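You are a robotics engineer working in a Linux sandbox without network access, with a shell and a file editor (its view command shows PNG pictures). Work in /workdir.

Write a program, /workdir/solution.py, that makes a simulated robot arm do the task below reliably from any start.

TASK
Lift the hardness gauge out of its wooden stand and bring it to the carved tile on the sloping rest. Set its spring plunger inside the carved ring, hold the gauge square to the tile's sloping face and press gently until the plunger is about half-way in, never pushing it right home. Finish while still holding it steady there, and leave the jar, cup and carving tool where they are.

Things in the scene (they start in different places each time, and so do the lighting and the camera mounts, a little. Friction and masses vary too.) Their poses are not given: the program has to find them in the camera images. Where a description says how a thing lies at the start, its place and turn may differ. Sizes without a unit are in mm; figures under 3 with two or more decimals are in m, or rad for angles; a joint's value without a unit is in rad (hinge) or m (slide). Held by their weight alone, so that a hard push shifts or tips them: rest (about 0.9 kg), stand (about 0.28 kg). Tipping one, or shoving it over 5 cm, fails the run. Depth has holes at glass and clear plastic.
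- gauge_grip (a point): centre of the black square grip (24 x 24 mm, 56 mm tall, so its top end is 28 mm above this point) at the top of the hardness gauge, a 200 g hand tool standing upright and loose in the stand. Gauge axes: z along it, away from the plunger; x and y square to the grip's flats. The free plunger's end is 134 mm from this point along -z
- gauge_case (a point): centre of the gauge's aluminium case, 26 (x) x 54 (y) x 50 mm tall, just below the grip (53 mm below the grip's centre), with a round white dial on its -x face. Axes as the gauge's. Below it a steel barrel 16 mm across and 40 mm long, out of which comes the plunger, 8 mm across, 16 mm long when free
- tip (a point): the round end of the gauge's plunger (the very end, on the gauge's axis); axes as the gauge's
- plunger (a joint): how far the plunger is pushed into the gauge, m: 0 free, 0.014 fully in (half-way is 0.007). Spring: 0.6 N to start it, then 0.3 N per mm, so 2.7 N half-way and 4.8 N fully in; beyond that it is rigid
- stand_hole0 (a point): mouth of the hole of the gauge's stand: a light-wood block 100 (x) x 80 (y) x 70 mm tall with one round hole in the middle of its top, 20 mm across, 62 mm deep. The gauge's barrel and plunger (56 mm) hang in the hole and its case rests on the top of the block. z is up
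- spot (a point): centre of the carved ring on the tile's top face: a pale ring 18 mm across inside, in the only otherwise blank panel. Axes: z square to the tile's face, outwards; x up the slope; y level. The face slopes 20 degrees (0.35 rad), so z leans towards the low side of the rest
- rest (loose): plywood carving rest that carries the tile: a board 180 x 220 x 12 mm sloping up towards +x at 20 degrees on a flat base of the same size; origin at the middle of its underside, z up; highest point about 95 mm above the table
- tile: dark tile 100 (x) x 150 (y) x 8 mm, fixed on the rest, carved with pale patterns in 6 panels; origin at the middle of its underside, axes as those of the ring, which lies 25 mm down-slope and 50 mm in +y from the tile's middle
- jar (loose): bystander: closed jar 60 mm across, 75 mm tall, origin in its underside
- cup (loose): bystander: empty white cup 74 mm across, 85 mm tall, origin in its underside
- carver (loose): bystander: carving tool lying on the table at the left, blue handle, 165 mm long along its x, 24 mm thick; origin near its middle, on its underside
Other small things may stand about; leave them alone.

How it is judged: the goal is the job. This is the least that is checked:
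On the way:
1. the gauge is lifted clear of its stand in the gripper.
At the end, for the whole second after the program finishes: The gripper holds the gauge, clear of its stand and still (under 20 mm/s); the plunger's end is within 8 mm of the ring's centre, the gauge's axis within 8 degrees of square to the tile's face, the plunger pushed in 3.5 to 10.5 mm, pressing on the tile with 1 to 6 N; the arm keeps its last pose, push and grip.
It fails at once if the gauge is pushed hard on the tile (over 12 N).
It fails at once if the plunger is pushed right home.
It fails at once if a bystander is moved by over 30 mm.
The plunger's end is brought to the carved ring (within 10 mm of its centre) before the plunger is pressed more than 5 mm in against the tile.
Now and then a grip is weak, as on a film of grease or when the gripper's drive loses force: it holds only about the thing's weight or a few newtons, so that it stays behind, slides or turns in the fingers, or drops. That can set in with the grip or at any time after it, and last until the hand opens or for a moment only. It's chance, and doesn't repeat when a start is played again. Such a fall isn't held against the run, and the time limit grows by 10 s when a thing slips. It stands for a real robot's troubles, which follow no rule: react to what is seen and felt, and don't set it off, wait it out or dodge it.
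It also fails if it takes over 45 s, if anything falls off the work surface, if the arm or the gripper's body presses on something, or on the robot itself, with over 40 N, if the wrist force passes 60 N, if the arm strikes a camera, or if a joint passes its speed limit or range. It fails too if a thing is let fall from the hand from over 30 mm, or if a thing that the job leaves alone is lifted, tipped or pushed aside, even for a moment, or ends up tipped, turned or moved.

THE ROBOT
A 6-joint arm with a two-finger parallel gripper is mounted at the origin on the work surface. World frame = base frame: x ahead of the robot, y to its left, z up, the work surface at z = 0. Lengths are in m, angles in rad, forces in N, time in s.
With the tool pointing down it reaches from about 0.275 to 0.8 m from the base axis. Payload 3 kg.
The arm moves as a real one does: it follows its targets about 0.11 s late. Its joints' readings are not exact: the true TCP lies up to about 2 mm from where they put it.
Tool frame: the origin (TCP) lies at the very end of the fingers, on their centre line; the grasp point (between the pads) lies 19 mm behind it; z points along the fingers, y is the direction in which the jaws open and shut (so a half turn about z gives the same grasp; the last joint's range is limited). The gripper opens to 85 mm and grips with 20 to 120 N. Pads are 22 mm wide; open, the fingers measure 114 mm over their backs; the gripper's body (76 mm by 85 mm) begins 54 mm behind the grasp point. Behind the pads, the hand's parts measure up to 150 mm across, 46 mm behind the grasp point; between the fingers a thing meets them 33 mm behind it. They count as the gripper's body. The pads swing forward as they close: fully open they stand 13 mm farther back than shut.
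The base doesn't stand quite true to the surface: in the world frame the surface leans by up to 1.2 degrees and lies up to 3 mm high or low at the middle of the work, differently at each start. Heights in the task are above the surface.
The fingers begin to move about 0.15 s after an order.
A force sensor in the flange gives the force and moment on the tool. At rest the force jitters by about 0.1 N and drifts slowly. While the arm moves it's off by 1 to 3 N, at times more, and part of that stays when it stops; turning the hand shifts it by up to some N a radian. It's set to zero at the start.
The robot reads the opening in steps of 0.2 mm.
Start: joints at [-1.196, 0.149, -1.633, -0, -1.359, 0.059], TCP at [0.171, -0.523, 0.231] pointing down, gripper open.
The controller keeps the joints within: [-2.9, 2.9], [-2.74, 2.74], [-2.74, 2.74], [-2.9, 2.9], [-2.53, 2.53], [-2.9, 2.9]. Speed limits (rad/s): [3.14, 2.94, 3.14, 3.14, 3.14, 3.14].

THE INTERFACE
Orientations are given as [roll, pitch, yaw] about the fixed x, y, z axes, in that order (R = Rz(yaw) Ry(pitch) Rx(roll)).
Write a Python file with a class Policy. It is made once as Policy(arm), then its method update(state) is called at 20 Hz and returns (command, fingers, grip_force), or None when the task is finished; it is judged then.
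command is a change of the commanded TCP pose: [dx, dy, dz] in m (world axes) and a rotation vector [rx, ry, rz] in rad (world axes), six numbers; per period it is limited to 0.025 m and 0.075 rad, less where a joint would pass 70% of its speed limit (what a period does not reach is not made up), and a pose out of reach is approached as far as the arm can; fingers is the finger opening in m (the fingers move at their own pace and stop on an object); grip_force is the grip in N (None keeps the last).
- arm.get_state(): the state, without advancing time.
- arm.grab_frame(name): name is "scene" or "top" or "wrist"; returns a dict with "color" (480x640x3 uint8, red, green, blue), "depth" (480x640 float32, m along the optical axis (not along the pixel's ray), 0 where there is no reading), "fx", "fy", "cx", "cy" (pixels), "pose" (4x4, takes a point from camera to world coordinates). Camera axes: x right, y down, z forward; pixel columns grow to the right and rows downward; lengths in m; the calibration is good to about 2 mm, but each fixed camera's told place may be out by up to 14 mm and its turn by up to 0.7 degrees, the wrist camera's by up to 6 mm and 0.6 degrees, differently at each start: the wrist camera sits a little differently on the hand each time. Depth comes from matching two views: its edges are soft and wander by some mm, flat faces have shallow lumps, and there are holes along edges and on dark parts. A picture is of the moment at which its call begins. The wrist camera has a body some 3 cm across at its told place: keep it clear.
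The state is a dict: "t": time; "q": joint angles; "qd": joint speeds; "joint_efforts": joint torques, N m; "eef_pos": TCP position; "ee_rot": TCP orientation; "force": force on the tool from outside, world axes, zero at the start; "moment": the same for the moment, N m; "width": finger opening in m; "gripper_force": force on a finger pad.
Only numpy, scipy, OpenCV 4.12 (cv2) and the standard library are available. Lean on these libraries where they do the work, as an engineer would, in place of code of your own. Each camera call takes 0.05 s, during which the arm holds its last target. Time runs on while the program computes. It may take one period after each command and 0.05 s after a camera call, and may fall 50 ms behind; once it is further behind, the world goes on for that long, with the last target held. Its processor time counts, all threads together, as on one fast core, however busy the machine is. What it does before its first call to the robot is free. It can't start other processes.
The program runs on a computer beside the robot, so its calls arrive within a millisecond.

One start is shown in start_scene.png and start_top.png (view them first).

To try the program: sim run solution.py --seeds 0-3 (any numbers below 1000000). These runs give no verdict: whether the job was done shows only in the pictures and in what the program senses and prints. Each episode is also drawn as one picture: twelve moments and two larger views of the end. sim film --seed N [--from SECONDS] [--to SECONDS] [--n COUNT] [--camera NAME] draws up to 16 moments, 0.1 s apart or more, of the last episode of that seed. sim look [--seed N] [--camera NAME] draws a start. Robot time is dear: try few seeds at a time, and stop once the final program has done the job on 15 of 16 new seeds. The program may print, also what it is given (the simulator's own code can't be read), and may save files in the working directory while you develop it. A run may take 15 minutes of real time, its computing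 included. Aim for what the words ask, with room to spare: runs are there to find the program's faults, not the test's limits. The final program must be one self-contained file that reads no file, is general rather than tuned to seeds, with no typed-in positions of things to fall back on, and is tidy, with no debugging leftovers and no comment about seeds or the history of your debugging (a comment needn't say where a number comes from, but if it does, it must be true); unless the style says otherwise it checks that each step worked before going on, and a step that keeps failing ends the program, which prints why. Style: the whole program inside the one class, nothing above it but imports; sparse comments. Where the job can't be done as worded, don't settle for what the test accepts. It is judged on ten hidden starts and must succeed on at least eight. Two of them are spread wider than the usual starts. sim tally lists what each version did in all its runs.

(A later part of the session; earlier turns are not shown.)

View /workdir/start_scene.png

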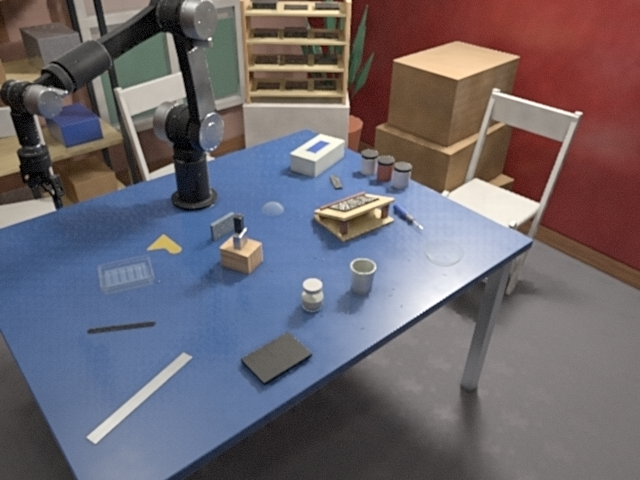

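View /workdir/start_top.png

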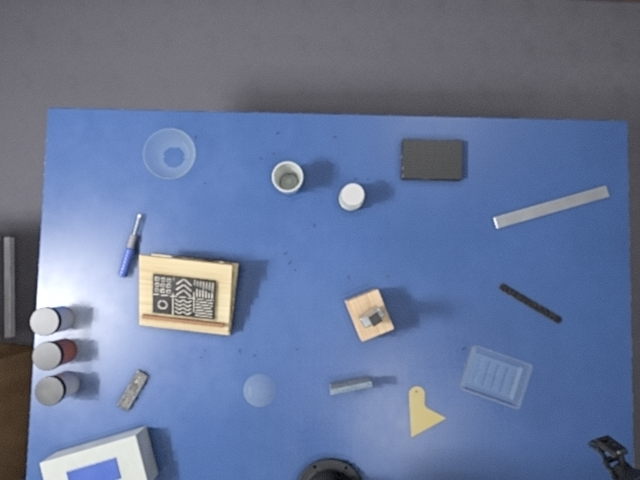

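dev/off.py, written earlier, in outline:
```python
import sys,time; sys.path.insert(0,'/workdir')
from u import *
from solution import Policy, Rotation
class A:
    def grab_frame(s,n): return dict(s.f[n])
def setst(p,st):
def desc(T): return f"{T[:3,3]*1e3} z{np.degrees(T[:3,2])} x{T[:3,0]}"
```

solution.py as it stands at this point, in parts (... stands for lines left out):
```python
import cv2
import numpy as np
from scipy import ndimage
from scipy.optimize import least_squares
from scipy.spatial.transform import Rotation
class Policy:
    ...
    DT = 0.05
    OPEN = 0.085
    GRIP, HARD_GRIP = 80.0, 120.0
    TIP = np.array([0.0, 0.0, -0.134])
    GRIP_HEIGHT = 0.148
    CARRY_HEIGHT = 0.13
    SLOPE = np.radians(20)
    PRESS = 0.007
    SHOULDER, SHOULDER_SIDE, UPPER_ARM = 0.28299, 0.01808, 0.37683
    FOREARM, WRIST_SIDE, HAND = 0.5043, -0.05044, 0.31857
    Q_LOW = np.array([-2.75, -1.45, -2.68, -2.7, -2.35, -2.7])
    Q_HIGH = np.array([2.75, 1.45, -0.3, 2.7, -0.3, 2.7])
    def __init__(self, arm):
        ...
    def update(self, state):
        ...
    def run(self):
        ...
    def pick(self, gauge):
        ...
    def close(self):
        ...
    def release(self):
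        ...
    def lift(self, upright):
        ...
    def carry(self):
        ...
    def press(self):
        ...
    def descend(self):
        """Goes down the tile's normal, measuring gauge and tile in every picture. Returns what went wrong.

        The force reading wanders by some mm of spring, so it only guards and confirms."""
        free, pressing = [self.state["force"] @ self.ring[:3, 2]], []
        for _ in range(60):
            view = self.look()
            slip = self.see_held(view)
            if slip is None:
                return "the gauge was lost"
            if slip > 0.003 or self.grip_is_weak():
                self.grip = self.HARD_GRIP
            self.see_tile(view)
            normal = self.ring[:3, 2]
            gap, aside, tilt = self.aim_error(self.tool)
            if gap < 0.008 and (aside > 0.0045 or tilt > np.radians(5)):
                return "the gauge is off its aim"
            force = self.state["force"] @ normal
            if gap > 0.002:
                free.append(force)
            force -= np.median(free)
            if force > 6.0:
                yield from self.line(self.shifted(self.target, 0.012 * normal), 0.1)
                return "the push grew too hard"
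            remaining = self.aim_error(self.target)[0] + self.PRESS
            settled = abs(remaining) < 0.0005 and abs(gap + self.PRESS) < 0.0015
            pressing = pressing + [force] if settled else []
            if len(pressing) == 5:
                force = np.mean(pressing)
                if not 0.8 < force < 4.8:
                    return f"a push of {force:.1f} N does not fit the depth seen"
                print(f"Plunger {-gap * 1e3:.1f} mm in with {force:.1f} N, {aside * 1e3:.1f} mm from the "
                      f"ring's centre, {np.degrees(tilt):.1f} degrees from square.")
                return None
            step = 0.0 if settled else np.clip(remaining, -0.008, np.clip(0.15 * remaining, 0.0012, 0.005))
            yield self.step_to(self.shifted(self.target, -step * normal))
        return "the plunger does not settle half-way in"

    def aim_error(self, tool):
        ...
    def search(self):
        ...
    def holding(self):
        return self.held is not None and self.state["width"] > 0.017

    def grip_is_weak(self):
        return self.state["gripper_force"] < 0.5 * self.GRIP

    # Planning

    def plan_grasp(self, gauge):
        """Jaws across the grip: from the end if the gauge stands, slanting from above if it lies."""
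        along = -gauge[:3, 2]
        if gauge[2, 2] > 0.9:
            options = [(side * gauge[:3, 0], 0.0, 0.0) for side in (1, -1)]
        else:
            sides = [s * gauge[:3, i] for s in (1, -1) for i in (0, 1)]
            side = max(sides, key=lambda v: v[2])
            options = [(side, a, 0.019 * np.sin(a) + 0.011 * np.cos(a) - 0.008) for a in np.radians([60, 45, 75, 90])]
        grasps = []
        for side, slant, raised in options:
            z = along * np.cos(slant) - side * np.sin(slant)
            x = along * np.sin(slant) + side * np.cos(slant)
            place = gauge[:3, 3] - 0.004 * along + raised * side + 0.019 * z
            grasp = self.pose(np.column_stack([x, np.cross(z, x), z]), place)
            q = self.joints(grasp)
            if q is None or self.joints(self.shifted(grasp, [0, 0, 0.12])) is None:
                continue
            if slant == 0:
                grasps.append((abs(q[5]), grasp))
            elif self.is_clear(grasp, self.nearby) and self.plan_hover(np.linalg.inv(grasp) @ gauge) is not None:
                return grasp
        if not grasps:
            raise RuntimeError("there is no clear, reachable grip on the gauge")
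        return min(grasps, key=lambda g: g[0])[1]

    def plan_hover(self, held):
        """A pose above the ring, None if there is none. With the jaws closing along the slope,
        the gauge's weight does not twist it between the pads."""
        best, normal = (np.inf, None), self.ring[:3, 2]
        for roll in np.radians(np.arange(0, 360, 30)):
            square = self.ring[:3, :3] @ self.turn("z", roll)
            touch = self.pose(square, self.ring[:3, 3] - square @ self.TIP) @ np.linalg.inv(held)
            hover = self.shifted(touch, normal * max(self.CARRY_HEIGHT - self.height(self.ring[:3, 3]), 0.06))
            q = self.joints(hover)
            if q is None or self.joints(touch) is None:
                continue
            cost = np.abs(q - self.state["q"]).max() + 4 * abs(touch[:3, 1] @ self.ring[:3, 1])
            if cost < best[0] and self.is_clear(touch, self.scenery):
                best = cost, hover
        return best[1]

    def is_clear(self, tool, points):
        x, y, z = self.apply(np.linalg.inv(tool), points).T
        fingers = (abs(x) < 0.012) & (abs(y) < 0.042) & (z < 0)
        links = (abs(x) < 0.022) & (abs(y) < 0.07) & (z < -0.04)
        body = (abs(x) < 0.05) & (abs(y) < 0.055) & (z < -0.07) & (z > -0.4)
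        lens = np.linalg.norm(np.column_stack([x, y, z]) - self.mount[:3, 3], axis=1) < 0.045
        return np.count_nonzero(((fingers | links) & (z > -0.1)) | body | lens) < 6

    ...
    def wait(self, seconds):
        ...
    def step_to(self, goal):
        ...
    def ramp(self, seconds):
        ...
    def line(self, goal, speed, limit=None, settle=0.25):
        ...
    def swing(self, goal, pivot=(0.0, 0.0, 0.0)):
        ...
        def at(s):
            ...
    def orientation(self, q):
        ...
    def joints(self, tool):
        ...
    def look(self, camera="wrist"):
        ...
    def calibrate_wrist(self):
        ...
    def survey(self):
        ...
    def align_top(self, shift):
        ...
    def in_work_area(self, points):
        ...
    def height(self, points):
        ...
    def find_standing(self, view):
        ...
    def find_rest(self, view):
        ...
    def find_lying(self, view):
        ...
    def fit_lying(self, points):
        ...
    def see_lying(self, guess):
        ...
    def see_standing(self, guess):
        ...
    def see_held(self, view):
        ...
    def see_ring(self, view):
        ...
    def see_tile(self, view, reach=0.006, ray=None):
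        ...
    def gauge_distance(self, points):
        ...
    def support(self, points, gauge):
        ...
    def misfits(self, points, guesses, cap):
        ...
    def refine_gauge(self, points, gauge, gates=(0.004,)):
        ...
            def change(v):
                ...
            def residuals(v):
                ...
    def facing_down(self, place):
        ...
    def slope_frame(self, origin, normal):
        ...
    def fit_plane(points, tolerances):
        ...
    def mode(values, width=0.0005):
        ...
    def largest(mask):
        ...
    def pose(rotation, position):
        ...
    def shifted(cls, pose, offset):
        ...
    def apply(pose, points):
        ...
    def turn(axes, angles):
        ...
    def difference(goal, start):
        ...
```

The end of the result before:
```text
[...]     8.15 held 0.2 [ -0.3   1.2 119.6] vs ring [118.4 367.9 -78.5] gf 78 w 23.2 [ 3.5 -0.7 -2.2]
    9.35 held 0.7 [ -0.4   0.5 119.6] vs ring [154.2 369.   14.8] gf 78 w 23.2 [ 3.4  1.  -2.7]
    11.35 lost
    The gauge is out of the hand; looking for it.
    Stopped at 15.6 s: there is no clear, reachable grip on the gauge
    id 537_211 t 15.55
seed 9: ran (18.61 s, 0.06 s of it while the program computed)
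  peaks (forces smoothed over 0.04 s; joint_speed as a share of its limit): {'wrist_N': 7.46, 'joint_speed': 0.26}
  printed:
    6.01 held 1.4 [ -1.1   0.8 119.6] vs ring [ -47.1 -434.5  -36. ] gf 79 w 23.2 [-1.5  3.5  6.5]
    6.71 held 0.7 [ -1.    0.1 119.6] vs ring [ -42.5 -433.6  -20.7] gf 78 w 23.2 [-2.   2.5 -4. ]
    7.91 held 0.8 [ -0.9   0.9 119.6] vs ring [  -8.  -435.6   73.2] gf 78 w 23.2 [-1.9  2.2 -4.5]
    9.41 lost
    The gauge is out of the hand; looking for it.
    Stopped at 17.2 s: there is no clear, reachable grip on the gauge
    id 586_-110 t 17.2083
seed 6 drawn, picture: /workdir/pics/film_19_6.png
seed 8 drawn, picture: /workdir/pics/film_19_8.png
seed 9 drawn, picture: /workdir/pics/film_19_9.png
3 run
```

```bash
cd /workdir; python3 -c "
import cv2,numpy as np
cv2.imwrite('dev/m.png',np.vstack([cv2.imread(f'pics/film_19_{i}.png')[675:] for i in (6,8,9)]))"
```

View /workdir/dev/m.png

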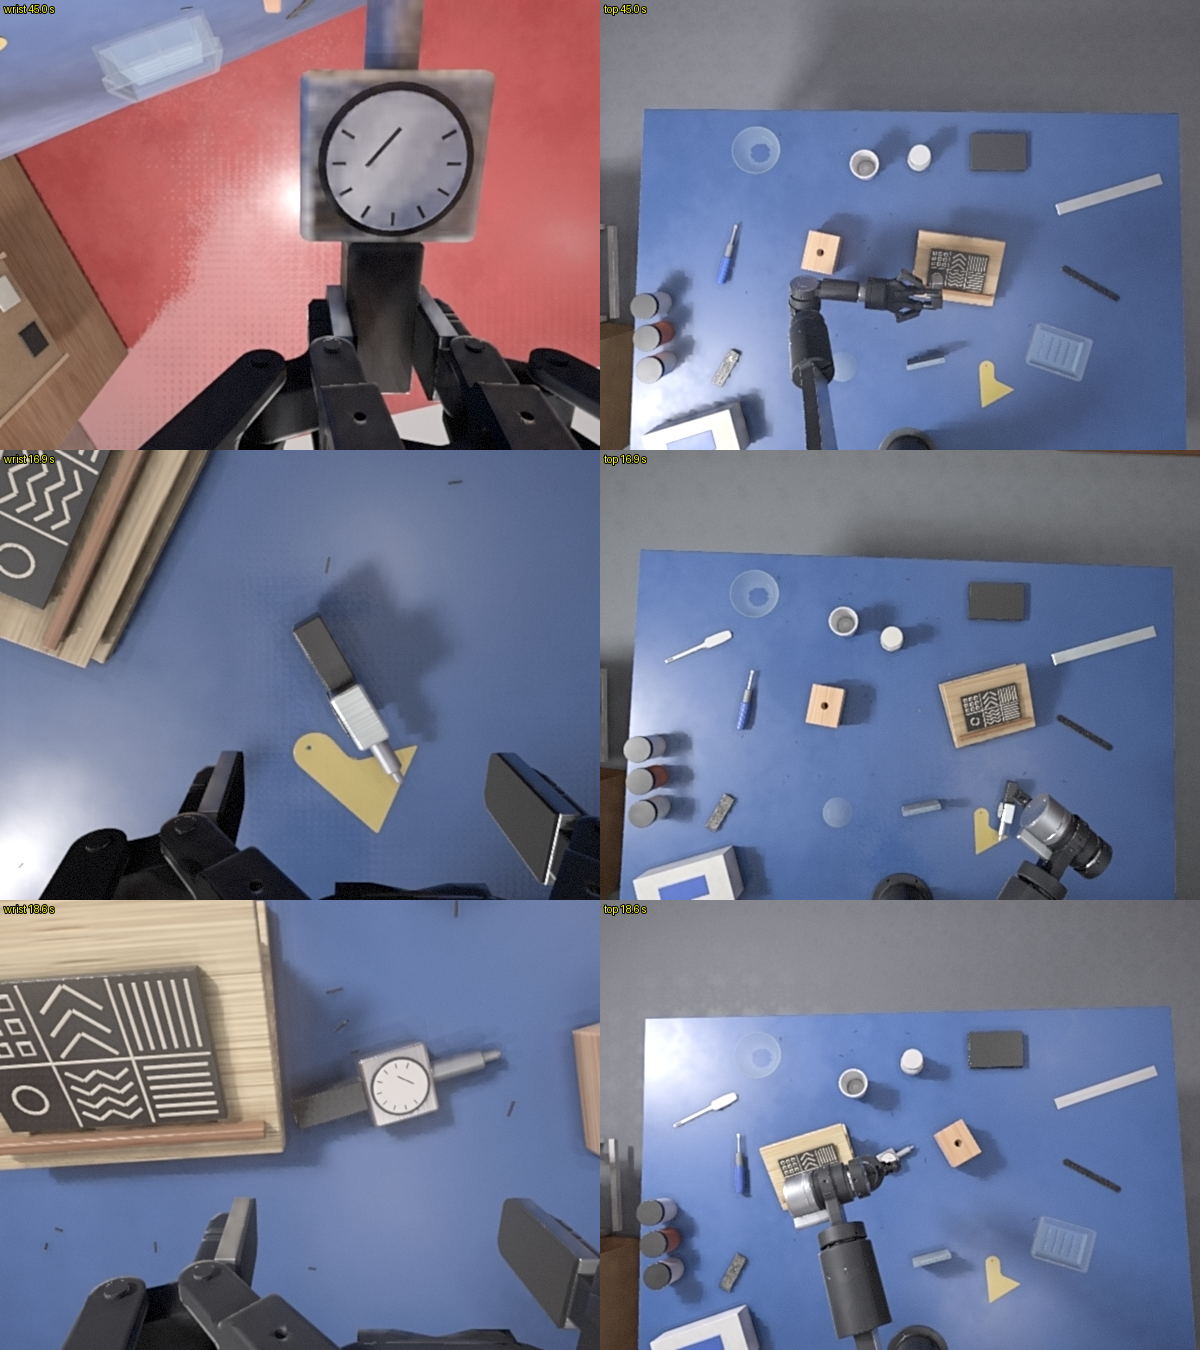

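```bash
cd /workdir/dev; cat > rp.py <<'E'
from off import *
for name in sys.argv[1:]:
    log,V=pickle.load(open(f'r_{name}.pkl','rb')); a=A(); p=Policy(a)
    def use(v): a.f={v['cam']:v}; setst(p,v['st'])
    use(V[0]);p.home=p.tool;p.calibrate_wrist();p.camera_shift*=0
    use(V[1]);g=p.survey();use(V[2]);s=p.see_standing(g);p.align_top(s[:3,3]-g[:3,3]);p.top_shift*=0
    i=[k for k,v in enumerate(V) if v['cam']=='top'][1]
    use(V[i]);g=p.find_lying(p.look('top'));print(name,desc(g));use(V[i+1]);g=p.see_lying(g);print(desc(g),p.height(g[:3,3]))
    oj,oc,oh=p.joints,p.is_clear,p.plan_hover; d=[0]
    def j(T):
        q=oj(T)
        if not d[0]: print('  ik',T[:3,2],q)
        return q
    def c(T,pts):
        r=oc(T,pts)
        if not d[0] or not r: print('  clear',d[0],r)
        return r
    def h(H):
        d[0]=1;r=oh(H);d[0]=0;print('  hover',None if r is None else oj(r));return r
    p.joints,p.is_clear,p.plan_hover=j,c,h
    try: print(desc(p.plan_grasp(g)))
    except RuntimeError as e: print(e)
E
python3 rp.py 537_211 586_-110 638_-131
```

```text
537_211 [ 308.85 -284.47   27.82] z[ 55.68 -13.4   -1.53] x[ 0.23  0.97 -0.13]
[ 312.2  -282.41   29.03] z[ 56.06 -11.81  -0.56] x[ 0.21  0.98 -0.02] 0.026940660471267027
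  ik [-0.5   0.09 -0.86] None
  ik [-0.7   0.14 -0.7 ] None
  ik [-0.27  0.04 -0.96] None
  ik [-0.01 -0.01 -1.  ] None
there is no clear, reachable grip on the gauge
586_-110 [507.3  106.63  11.79] z[-28.57  49.66  -0.23] x[-0.01 -0.01 -1.  ]
[505.16 109.56  12.37] z[-27.81  50.09  -0.23] x[-0.   -0.01 -1.  ] 0.013624967661806415
  ik [ 0.24 -0.44 -0.86] [ 0.56  0.36 -2.04 -0.69 -0.9   2.11]
  ik [ 0.24 -0.44 -0.86] [ 0.57  0.15 -1.99 -0.59 -1.11  1.93]
  clear 0 False
  ik [ 0.34 -0.62 -0.7 ] [ 0.66  0.47 -2.04 -0.94 -1.05  2.4 ]
  ik [ 0.34 -0.62 -0.7 ] [ 0.67  0.24 -2.03 -0.85 -1.21  2.19]
  clear 0 False
  ik [ 0.12 -0.23 -0.96] [ 0.43  0.31 -2.   -0.36 -0.85  1.74]
  ik [ 0.12 -0.23 -0.96] [ 0.43  0.12 -1.93 -0.3  -1.09  1.64]
  clear 0 False
  ik [-0.   -0.01 -1.  ] [ 0.29  0.33 -1.92 -0.01 -0.9   1.35]
  ik [-0.   -0.01 -1.  ] [ 0.29  0.16 -1.85 -0.01 -1.14  1.35]
  clear 0 False
there is no clear, reachable grip on the gauge
638_-131 [638.19 123.57  13.98] z[13.43 55.7  -0.04] x[ 0.02 -0.   -1.  ]
[637.44 124.49  14.72] z[12.57 55.9   0.69] x[ 0.01  0.01 -1.  ] 0.013296889736207981
  ik [-0.1  -0.48 -0.87] [ 0.42  0.84 -1.28 -0.41 -1.37  2.37]
  ik [-0.1  -0.48 -0.87] [ 0.42  0.7  -1.23 -0.4  -1.53  2.3 ]
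  clear 0 False
  ik [-0.15 -0.68 -0.72] [ 0.49  1.   -1.13 -0.56 -1.58  2.44]
  ik [-0.15 -0.68 -0.72] [ 0.48  0.85 -1.11 -0.57 -1.71  2.35]
  clear 0 False
  ik [-0.05 -0.24 -0.97] [ 0.34  0.71 -1.4  -0.23 -1.17  2.24]
  ik [-0.05 -0.24 -0.97] [ 0.34  0.58 -1.34 -0.22 -1.36  2.2 ]
  clear 0 False
  ik [ 0.01  0.01 -1.  ] [ 0.24  0.62 -1.5   0.01 -1.01  2.03]
  ik [ 0.01  0.01 -1.  ] [ 0.24  0.48 -1.44  0.01 -1.22  2.03]
  clear 0 False
there is no clear, reachable grip on the gauge
```

```bash
cd /workdir; python3 - <<'E'
s=open('solution.py').read()
def rep(a,b):
    global s
    assert s.count(a)==1,a
    s=s.replace(a,b)
a=s.index('    def plan_grasp('); b=s.index('    def plan_hover(')
s=s[:a]+'''    def plan_grasp(self, gauge):
        """Jaws across the grip: from its end if the gauge stands, slanting from above if it lies."""
        along = -gauge[:3, 2]

        def grasp(side, slant, flip, point):
            z = along * np.cos(slant) - side * np.sin(slant)
            x = flip * (along * np.sin(slant) + side * np.cos(slant))
            return self.pose(np.column_stack([x, np.cross(z, x), z]), gauge[:3, 3] + point + 0.019 * z)

        def reachable(tool):
            return self.joints(tool) is not None and self.joints(self.shifted(tool, [0, 0, 0.12])) is not None

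        if gauge[2, 2] > 0.9:
            options = [grasp(gauge[:3, 0], 0.0, flip, -0.004 * along) for flip in (1, -1)]
            options = sorted(filter(reachable, options), key=lambda tool: abs(self.joints(tool)[5]))
            if options:
                return options[0]
        else:
            top = max((sign * gauge[:3, i] for sign in (1, -1) for i in (0, 1)), key=lambda side: side[2])
            for degrees, flip in ((60, 1), (45, 1), (75, 1), (90, 1), (75, -1), (90, -1)):
                slant = np.radians(degrees)
                # The pads' corners must clear the table and the case.
                raised = 0.019 * np.sin(slant) + 0.011 * np.cos(slant) - 0.009
                ahead = 0.021 - 0.019 * np.cos(slant) - 0.011 * np.sin(slant)
                tool = grasp(top, slant, flip, raised * top + ahead * along)
                if (reachable(tool) and self.is_clear(tool, self.nearby)
                        and self.plan_hover(np.linalg.inv(tool) @ gauge) is not None):
                    return tool
        raise RuntimeError("there is no clear, reachable grip on the gauge")

'''+s[b:]
rep('''        body = (abs(x) < 0.05) & (abs(y) < 0.055) & (z < -0.07) & (z > -0.4)
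''','''        body = (abs(x) < 0.043) & (abs(y) < 0.05) & (z < -0.068) & (z > -0.38)
        wrist = (np.hypot(x, y) < 0.08) & (abs(z + self.HAND) < 0.07)
''')
rep("| body | lens","| body | wrist | lens")
rep("settled = abs(remaining) < 0.0005 and abs(gap + self.PRESS) < 0.0015","settled = abs(remaining) < (0.0015 if pressing else 0.0004) and abs(gap + self.PRESS) < 0.0018")
rep("for _ in range(60):","for _ in range(48):")
open('solution.py','w').write(s)
E
cd dev; python3 rp.py 537_211 586_-110 | grep -v ik; cd ..; cat solution.py dev/wrap.py dev/drop.py > dev/td.py; sim run dev/td.py --seeds 8,9,10
```

```text
537_211 [ 308.85 -284.47   27.82] z[ 55.68 -13.4   -1.53] x[ 0.23  0.97 -0.13]
[ 312.2  -282.41   29.03] z[ 56.06 -11.81  -0.56] x[ 0.21  0.98 -0.02] 0.026940660471267027
  clear 0 True
  hover [-0.95  0.6  -1.58  1.09 -2.04 -2.61]
[ 301.97 -280.36   22.98] z[-15.22   2.33 -55.19] x[ 0.94 -0.2  -0.27]
586_-110 [507.3  106.63  11.79] z[-28.57  49.66  -0.23] x[-0.01 -0.01 -1.  ]
[505.16 109.56  12.37] z[-27.81  50.09  -0.23] x[-0.   -0.01 -1.  ] 0.013624967661806415
  clear 0 False
  clear 0 False
  clear 0 False
  clear 0 True
  clear 1 False
  hover [ 1.07  0.8  -1.51 -0.99 -2.12 -0.33]
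[510.   100.77   3.41] z[ -0.09  -0.31 -57.29] x[ 0.49 -0.87  0.  ]
seed 8: ran (33.25 s)
  peaks (forces smoothed over 0.04 s; joint_speed as a share of its limit): {'wrist_N': 11.83, 'joint_speed': 0.44}
  printed:
    7.35 held 1.1 [  0.2   0.9 119.5] vs ring [114.  368.5 -93.7] gf 80 w 23.2 [ 4.8 -0.7  8.7]
    8.05 held 0.8 [  0.2   0.1 119.5] vs ring [119.1 369.2 -78.6] gf 79 w 23.2 [ 3.4 -0.6 -1.7]
    9.25 held 0.7 [  0.2   0.7 119.6] vs ring [154.  369.1  14.9] gf 79 w 23.2 [ 3.2  0.2 -2.6]
    11.25 lost
    The gauge is out of the hand; looking for it.
    15.60 grasp [ 349.4 -259.9   14.7] [94.1 33.8 -1.3] tool z [-48.2 -17.2 -85.9] q [-0.3  0.4 -1.9 -0.4 -1.2  2.6]
    19.75 grasp [ 349.8 -259.4   14.4] [94.5 32.7 -0.6] tool z [-47.8 -16.5 -86.3] q [-0.3  0.4 -1.9 -0.3 -1.2  2.6]
    21.40 held 1.8 [106.5  -0.3  57.6] vs ring [-297.8  -46.6   55.3] gf 119 w 21.4 [ 0.1  8.8 12.6]
    22.10 held 2.7 [108.3  -0.1  59.7] vs ring [-295.3  -46.9   71.9] gf 118 w 21.2 [-0.5  6.3 -1. ]
    23.30 held 0.3 [108.5  -0.2  59.8] vs ring [-261.3  -46.5  164.9] gf 118 w 21.2 [ 0.2  6.2 -1.7]
    26.80 held 0.5 [108.6   0.3  59.8] vs ring [  50.8 -160.1  113.2] gf 118 w 21.2 [ 2.7  1.1 -2.3]
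    28.90 held 0.4 [108.6   0.   59.6] vs ring [ 1.1 -1.4 68.4] gf 118 w 21.2 [ 0.4  0.5 -5.9]
    Plunger 5.9 mm in with 2.2 N, 0.7 mm from the ring's centre, 0.5 degrees from square.
    id 537_211 t 31.85
seed 9: ran (33.3 s)
  peaks (forces smoothed over 0.04 s; joint_speed as a share of its limit): {'wrist_N': 21.22, 'joint_speed': 0.39}
  printed:
    5.95 held 1.3 [ -1.2   0.1 119.7] vs ring [ -47.1 -434.8  -36. ] gf 79 w 23.2 [-2.4  1.1  9.6]
    6.65 held 0.1 [ -1.2  -0.  119.7] vs ring [ -42.8 -434.4  -20.7] gf 78 w 23.2 [-2.3  3.2 -3.2]
    7.85 held 0.3 [ -0.9   0.2 119.7] vs ring [  -7.8 -435.3   73.1] gf 78 w 23.2 [-1.7  2.4 -3.8]
    9.35 lost
    The gauge is out of the hand; looking for it.
    17.15 grasp [503.8 113.6  12.4] [-40.7  91.4  -0.2] tool z [  -0.9   -0.6 -100. ] q [ 0.3  0.3 -1.9 -0.  -0.9  1.4]
    20.25 grasp [502.8 117.5  12. ] [-38.7  92.2  -0.8] tool z [  -1.4   -1.5 -100. ] q [ 0.3  0.3 -1.9 -0.  -0.9  1.5]
    21.90 held 5.0 [128.8   0.5  -8.9] vs ring [ -33.2 -323.4  -40.4] gf 118 w 21.6 [-3.6  2.1 19.8]
    22.60 held 1.5 [128.6  -0.2  -7.6] vs ring [ -30.3 -323.3  -26.3] gf 118 w 21.6 [-0.1 -0.3 -3.5]
    23.80 held 0.7 [129.2   0.1  -7.7] vs ring [   6.6 -324.2   67.1] gf 118 w 21.6 [-0.6 -0.2 -4.3]
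    26.30 held 0.4 [129.5  -0.1  -7.7] vs ring [205.4 -88.3 130.9] gf 118 w 21.6 [-2.4  2.4 -2.8]
    28.95 held 0.4 [129.3  -0.3  -8. ] vs ring [ 0.4  0.5 67.1] gf 118 w 21.6 [-3.7 -0.  -5.6]
    Plunger 6.5 mm in with 2.7 N, 0.5 mm from the ring's centre, 0.4 degrees from square.
    id 586_-110 t 31.9
seed 10: ran (38.75 s, 0.1 s of it while the program computed)
  peaks (forces smoothed over 0.04 s; joint_speed as a share of its limit): {'wrist_N': 20.07, 'joint_speed': 0.48}
  printed:
    6.05 held 0.2 [ -0.6  -0.3 119.5] vs ring [-67.9 359.4 -27.7] gf 80 w 23.2 [ 0.8  0.2 15.9]
    6.75 held 0.6 [ -0.2   0.1 119.5] vs ring [-63.  358.9 -12.7] gf 78 w 23.2 [ 0.6 -1.4 -2.4]
    7.95 held 0.2 [ -0.4   0.3 119.6] vs ring [-27.9 359.2  80.5] gf 78 w 23.2 [ 0.3 -1.6 -2.8]
    9.80 held 4.5 [ -3.3  -0.5 122.9] vs ring [ 0.7 -3.7 65.2] gf 82 w 23.1 [ 2.  -1.8 -1.9]
    9.80 held 0.1 [ -3.2  -0.5 122.9] vs ring [ 1.9 -0.5 63.1] gf 82 w 23.1 [ 2.  -1.8 -1.9]
    10.20 lost
    The gauge is out of the hand; looking for it.
    16.80 grasp [ 392.6 -103.1   16.1] [82.3 56.7 -0.6] tool z [-22.6 -13.7 -96.4] q [-0.1  0.2 -2.1 -0.2 -1.1  2.6]
    21.00 grasp [ 395.9 -102.9   16.3] [82.5 56.5 -0.8] tool z [-22.7 -14.  -96.4] q [-0.1  0.2 -2.1 -0.2 -1.1  2.6]
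    22.65 held 4.3 [124.8  -0.5  26. ] vs ring [-200.   -21.    22.5] gf 118 w 21.2 [1.1 1.  3.2]
    23.35 held 10.6 [122.2  -1.1  36.3] vs ring [-198.6  -22.8   29.1] gf 122 w 21.0 [ 0.3 -0.2 -2.9]
    The gauge slipped in the fingers; gripping it again.
    24.50 grasp [ 393.5 -108.4   17.5] [83.3 55.3 -2.2] tool z [-24.1 -14.2 -96. ] q [-0.1  0.2 -2.1 -0.2 -1.1  2.6]
    25.15 grasp [ 395.4 -107.6   16.2] [83.6 54.9 -1. ] tool z [-23.  -13.9 -96.3] q [-0.1  0.2 -2.1 -0.2 -1.1  2.6]
    26.80 held 1.9 [122.5   0.7  26.2] vs ring [-200.6  -21.5   22.2] gf 119 w 21.4 [ 2.3  5.9 19. ]
    27.50 held 1.8 [122.5  -0.2  27.8] vs ring [-196.9  -24.    37. ] gf 118 w 21.2 [ 1.1  1.4 -3.1]
    28.65 held 0.1 [122.6  -0.2  27.8] vs ring [-161.9  -22.3  126.7] gf 118 w 21.2 [ 0.5  1.2 -3.6]
    31.85 held 0.5 [122.7   0.3  27.9] vs ring [ 148.3 -133.8  115.2] gf 118 w 21.2 [ 0.6 -0.9 -2.2]
    34.45 held 0.3 [122.6   0.3  27.6] vs ring [ 0.9 -0.9 64.4] gf 118 w 21.2 [ 0.8 -0.  -1.1]
    Plunger 5.3 mm in with 2.6 N, 1.0 mm from the ring's centre, 1.2 degrees from square.
    id 556_125 t 37.35
seed 8 drawn, picture: /workdir/pics/film_22_8.png
seed 9 drawn, picture: /workdir/pics/film_22_9.png
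seed 10 drawn, picture: /workdir/pics/film_22_10.png
3 run
```

View /workdir/pics/film_22_9.png

View /workdir/pics/film_22_8.png

```bash
cd /workdir; sed -n 45,215p solution.py
```

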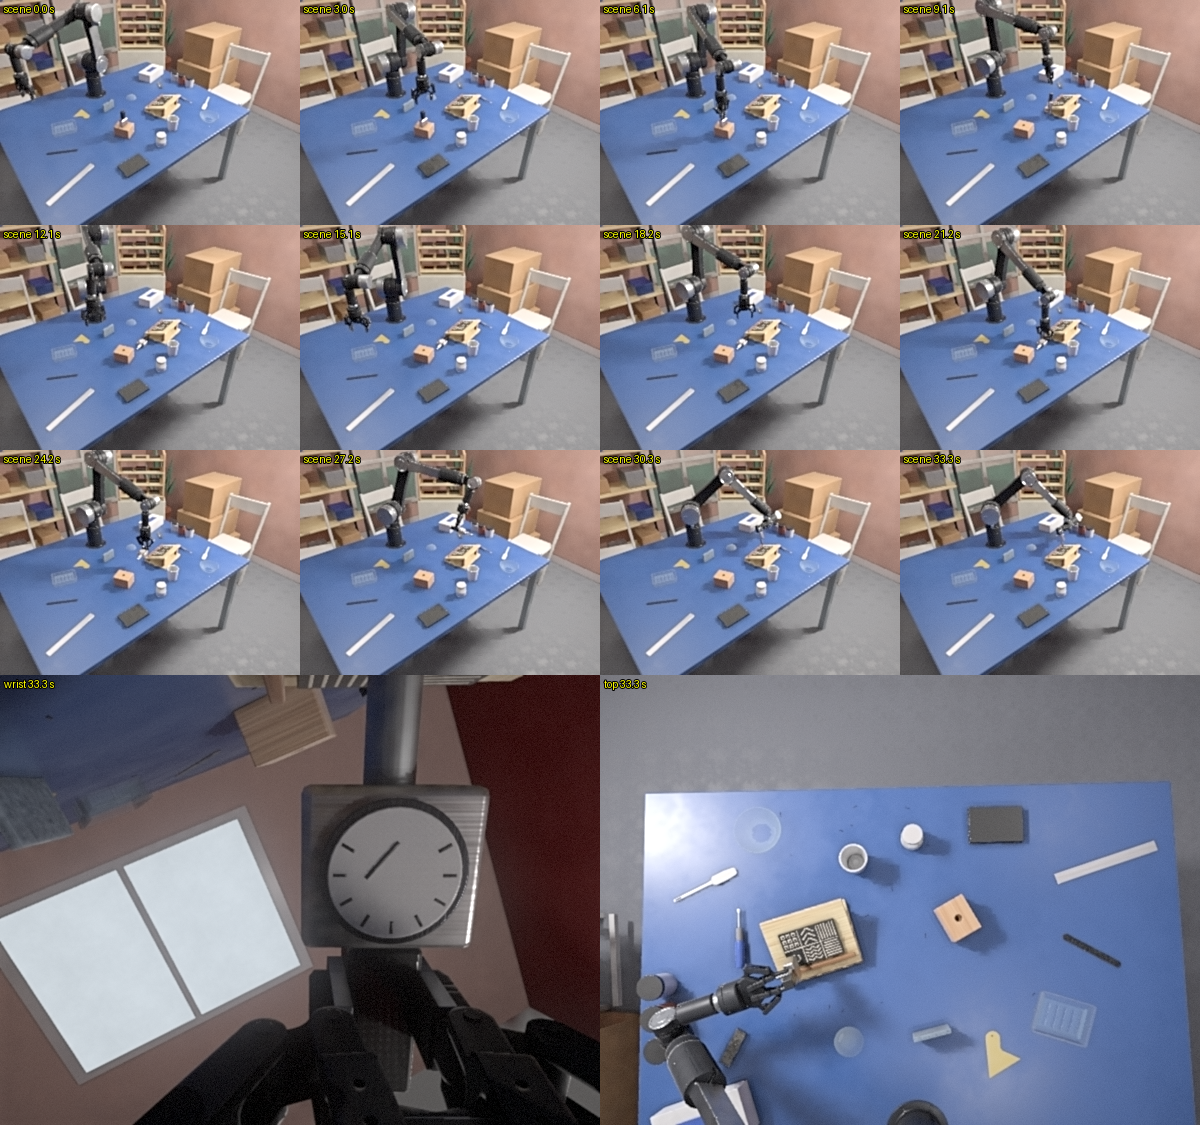

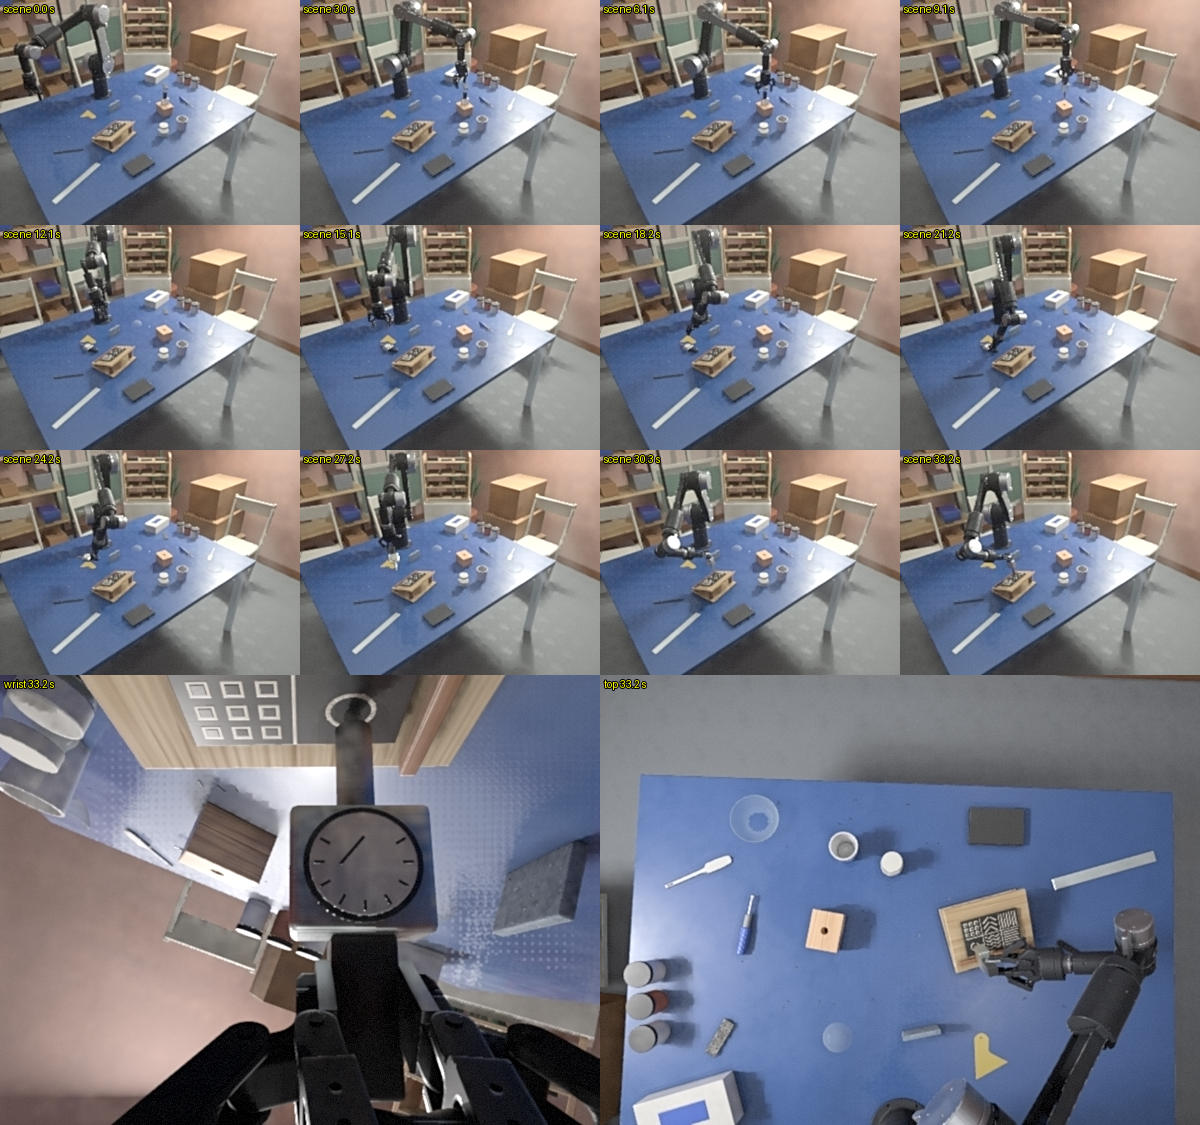

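```text
            return None

    # The job

    def run(self):
        self.target = self.home = self.tool
        self.calibrate_wrist()
        gauge = self.survey()
        for _ in range(3):
            if (yield from self.pick(gauge)) and (yield from self.carry()) and (yield from self.press()):
                return
            print("The gauge is out of the hand; looking for it.")
            gauge = yield from self.search()
        raise RuntimeError("the gauge keeps leaving the hand")

    def pick(self, gauge):
        upright = gauge[2, 2] > 0.9
        over = gauge[:3, 3] + [0, 0, 0.08 if upright else 0.17]
        yield from self.swing(self.pose(self.facing_down(over), over))
        seen = self.see_standing(gauge) if upright else self.see_lying(gauge)
        if upright:
            self.align_top(seen[:3, 3] - gauge[:3, 3])
        gauge = seen
        for _ in range(4):
            grasp = self.plan_grasp(gauge)
            ready = self.shifted(grasp, -0.05 * grasp[:3, 2])
            if not upright and np.linalg.norm(ready[:3, 3] - self.target[:3, 3]) > 0.06:
                yield from self.swing(self.shifted(ready, [0, 0, 0.1]))
                self.fingers = 0.05
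            yield from self.line(ready, 0.2)
            points = self.look()["points"]
            gauge = self.refine_gauge(points, gauge, (0.005, 0.003))
            if self.support(points, gauge) < 300:
                raise RuntimeError("the gauge is not seen in front of the fingers")
            grasp = self.plan_grasp(gauge)
            if not (yield from self.line(grasp, 0.1, limit=8.0)):
                yield from self.line(ready, 0.1)
                continue
            if not (yield from self.close()):
                yield from self.release()
                continue
            self.held = np.linalg.inv(self.tool) @ gauge
            if self.see_held(self.look()) is not None and (yield from self.lift(upright)):
                return True
            if not self.holding():
                return False
            print("The gauge slipped in the fingers; gripping it again.")
            gauge = self.tool @ self.held
            yield from self.release()
            self.grip = self.HARD_GRIP
        raise RuntimeError("could not get a firm grip on the gauge")

    def close(self):
        self.fingers = 0.0
        for _ in range(30):
            yield from self.wait(self.DT)
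            if self.state["gripper_force"] > 0.8 * self.grip:
                break
        yield from self.wait(0.15)
        return 0.019 < self.state["width"] < 0.026

    def release(self):
        self.held = None
        self.fingers = self.OPEN if self.target[2, 3] > 0.1 else 0.05
        yield from self.wait(0.6)

    def lift(self, upright):
        """Lifts in two stages. A gauge that slips is set down where it was."""
        rested = self.tool @ self.held
        tip = self.apply(rested, self.TIP)
        up = rested[:3, 2] if upright else self.up
        rise = max(self.CARRY_HEIGHT - self.height(tip), 0.06)
        start = self.target
        for distance, speed in ((0.018, 0.06), (rise, 0.16)):
            yield from self.line(self.shifted(start, distance * up), speed, settle=0.15)
            slip = self.see_held(self.look())
            if slip is None:
                return False
            if slip > (0.003 if upright else 0.008) or self.grip_is_weak():
                self.grip = self.HARD_GRIP
                back = rested @ np.linalg.inv(self.held)
                if (yield from self.line(self.shifted(back, 0.0005 * up), 0.1, limit=7.0)):
                    return False
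                if self.height(self.apply(self.tool @ self.held, self.TIP)) < self.height(tip) + 0.012:
                    return False
                yield from self.line(self.shifted(start, rise * up), 0.1)
                return self.holding()
        return True

    def carry(self):
        """Brings the gauge over the ring. A slanting grip hides the ring from there, so it looks on the way."""
        tip = self.apply(self.held, self.TIP)
        slanting = self.held[2, 2] > -0.9
        if slanting:
            facing = self.facing_down(self.ring[:3, 3])
            lookout = self.pose(facing, self.ring[:3, 3] - facing @ self.apply(self.mount, [-0.1, -0.03, 0.33]))
        else:
            lookout = self.plan_hover(self.held)
        yield from self.swing(lookout, tip)
        for attempt, step in enumerate(([0, 0, 0], [-0.03, 0, 0], [0, 0.03, 0], [0, -0.03, 0])):
            if attempt:
                yield from self.line(self.shifted(lookout, lookout[:3, :3] @ step + [0, 0, 0.02]), 0.12)
            view = self.look()
            if self.see_held(view) is None:
                return False
            if self.see_ring(view):
                if slanting:
                    yield from self.swing(self.plan_hover(self.held), tip)
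                return self.see_held(self.look() if slanting else view) is not None
        raise RuntimeError("the carved ring cannot be seen")

    def press(self):
        trouble = None
        for _ in range(4):
            gap = self.aim_error(self.tool)[0]
            if gap < 0.01:
                yield from self.line(self.shifted(self.target, (0.02 - gap) * self.ring[:3, 2]), 0.05)
            gauge, normal = self.tool @ self.held, self.ring[:3, 2]
            square = Rotation.align_vectors(normal, gauge[:3, 2])[0].as_matrix() @ gauge[:3, :3]
            tip = self.ring[:3, 3] + np.clip(gap - 0.01, 0.02, 0.05) * normal
            yield from self.line(self.pose(square, tip - square @ self.TIP) @ np.linalg.inv(self.held), 0.1, settle=0.1)
            trouble = yield from self.descend()
            if not self.holding():
                return False
            if trouble is None:
                return True
            print(f"Pressing again: {trouble}.")
        raise RuntimeError(trouble)

    def descend(self):
        """Goes down the tile's normal, measuring gauge and tile in every picture. Returns what went wrong.

        The force reading wanders by some mm of spring, so it only guards and confirms."""
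        free, pressing = [self.state["force"] @ self.ring[:3, 2]], []
        for _ in range(48):
            view = self.look()
            slip = self.see_held(view)
            if slip is None:
                return "the gauge was lost"
            if slip > 0.003 or self.grip_is_weak():
                self.grip = self.HARD_GRIP
            self.see_tile(view)
            normal = self.ring[:3, 2]
            gap, aside, tilt = self.aim_error(self.tool)
            if gap < 0.008 and (aside > 0.0045 or tilt > np.radians(5)):
                return "the gauge is off its aim"
            force = self.state["force"] @ normal
            if gap > 0.002:
                free.append(force)
            force -= np.median(free)
            if force > 6.0:
                yield from self.line(self.shifted(self.target, 0.012 * normal), 0.1)
                return "the push grew too hard"
            remaining = self.aim_error(self.target)[0] + self.PRESS
            settled = abs(remaining) < (0.0015 if pressing else 0.0004) and abs(gap + self.PRESS) < 0.0018
            pressing = pressing + [force] if settled else []
            if len(pressing) == 5:
                force = np.mean(pressing)
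                if not 0.8 < force < 4.8:
                    return f"a push of {force:.1f} N does not fit the depth seen"
                print(f"Plunger {-gap * 1e3:.1f} mm in with {force:.1f} N, {aside * 1e3:.1f} mm from the "
                      f"ring's centre, {np.degrees(tilt):.1f} degrees from square.")
                return None
            step = 0.0 if settled else np.clip(remaining, -0.008, np.clip(0.15 * remaining, 0.0012, 0.005))
            yield self.step_to(self.shifted(self.target, -step * normal))
        return "the plunger does not settle half-way in"

    def aim_error(self, tool):
        """The free tip's height over the tile and distance from the ring's axis, and the gauge's tilt."""
        gauge = np.linalg.inv(self.ring) @ tool @ self.held
        x, y, z = self.apply(gauge, self.TIP)
```

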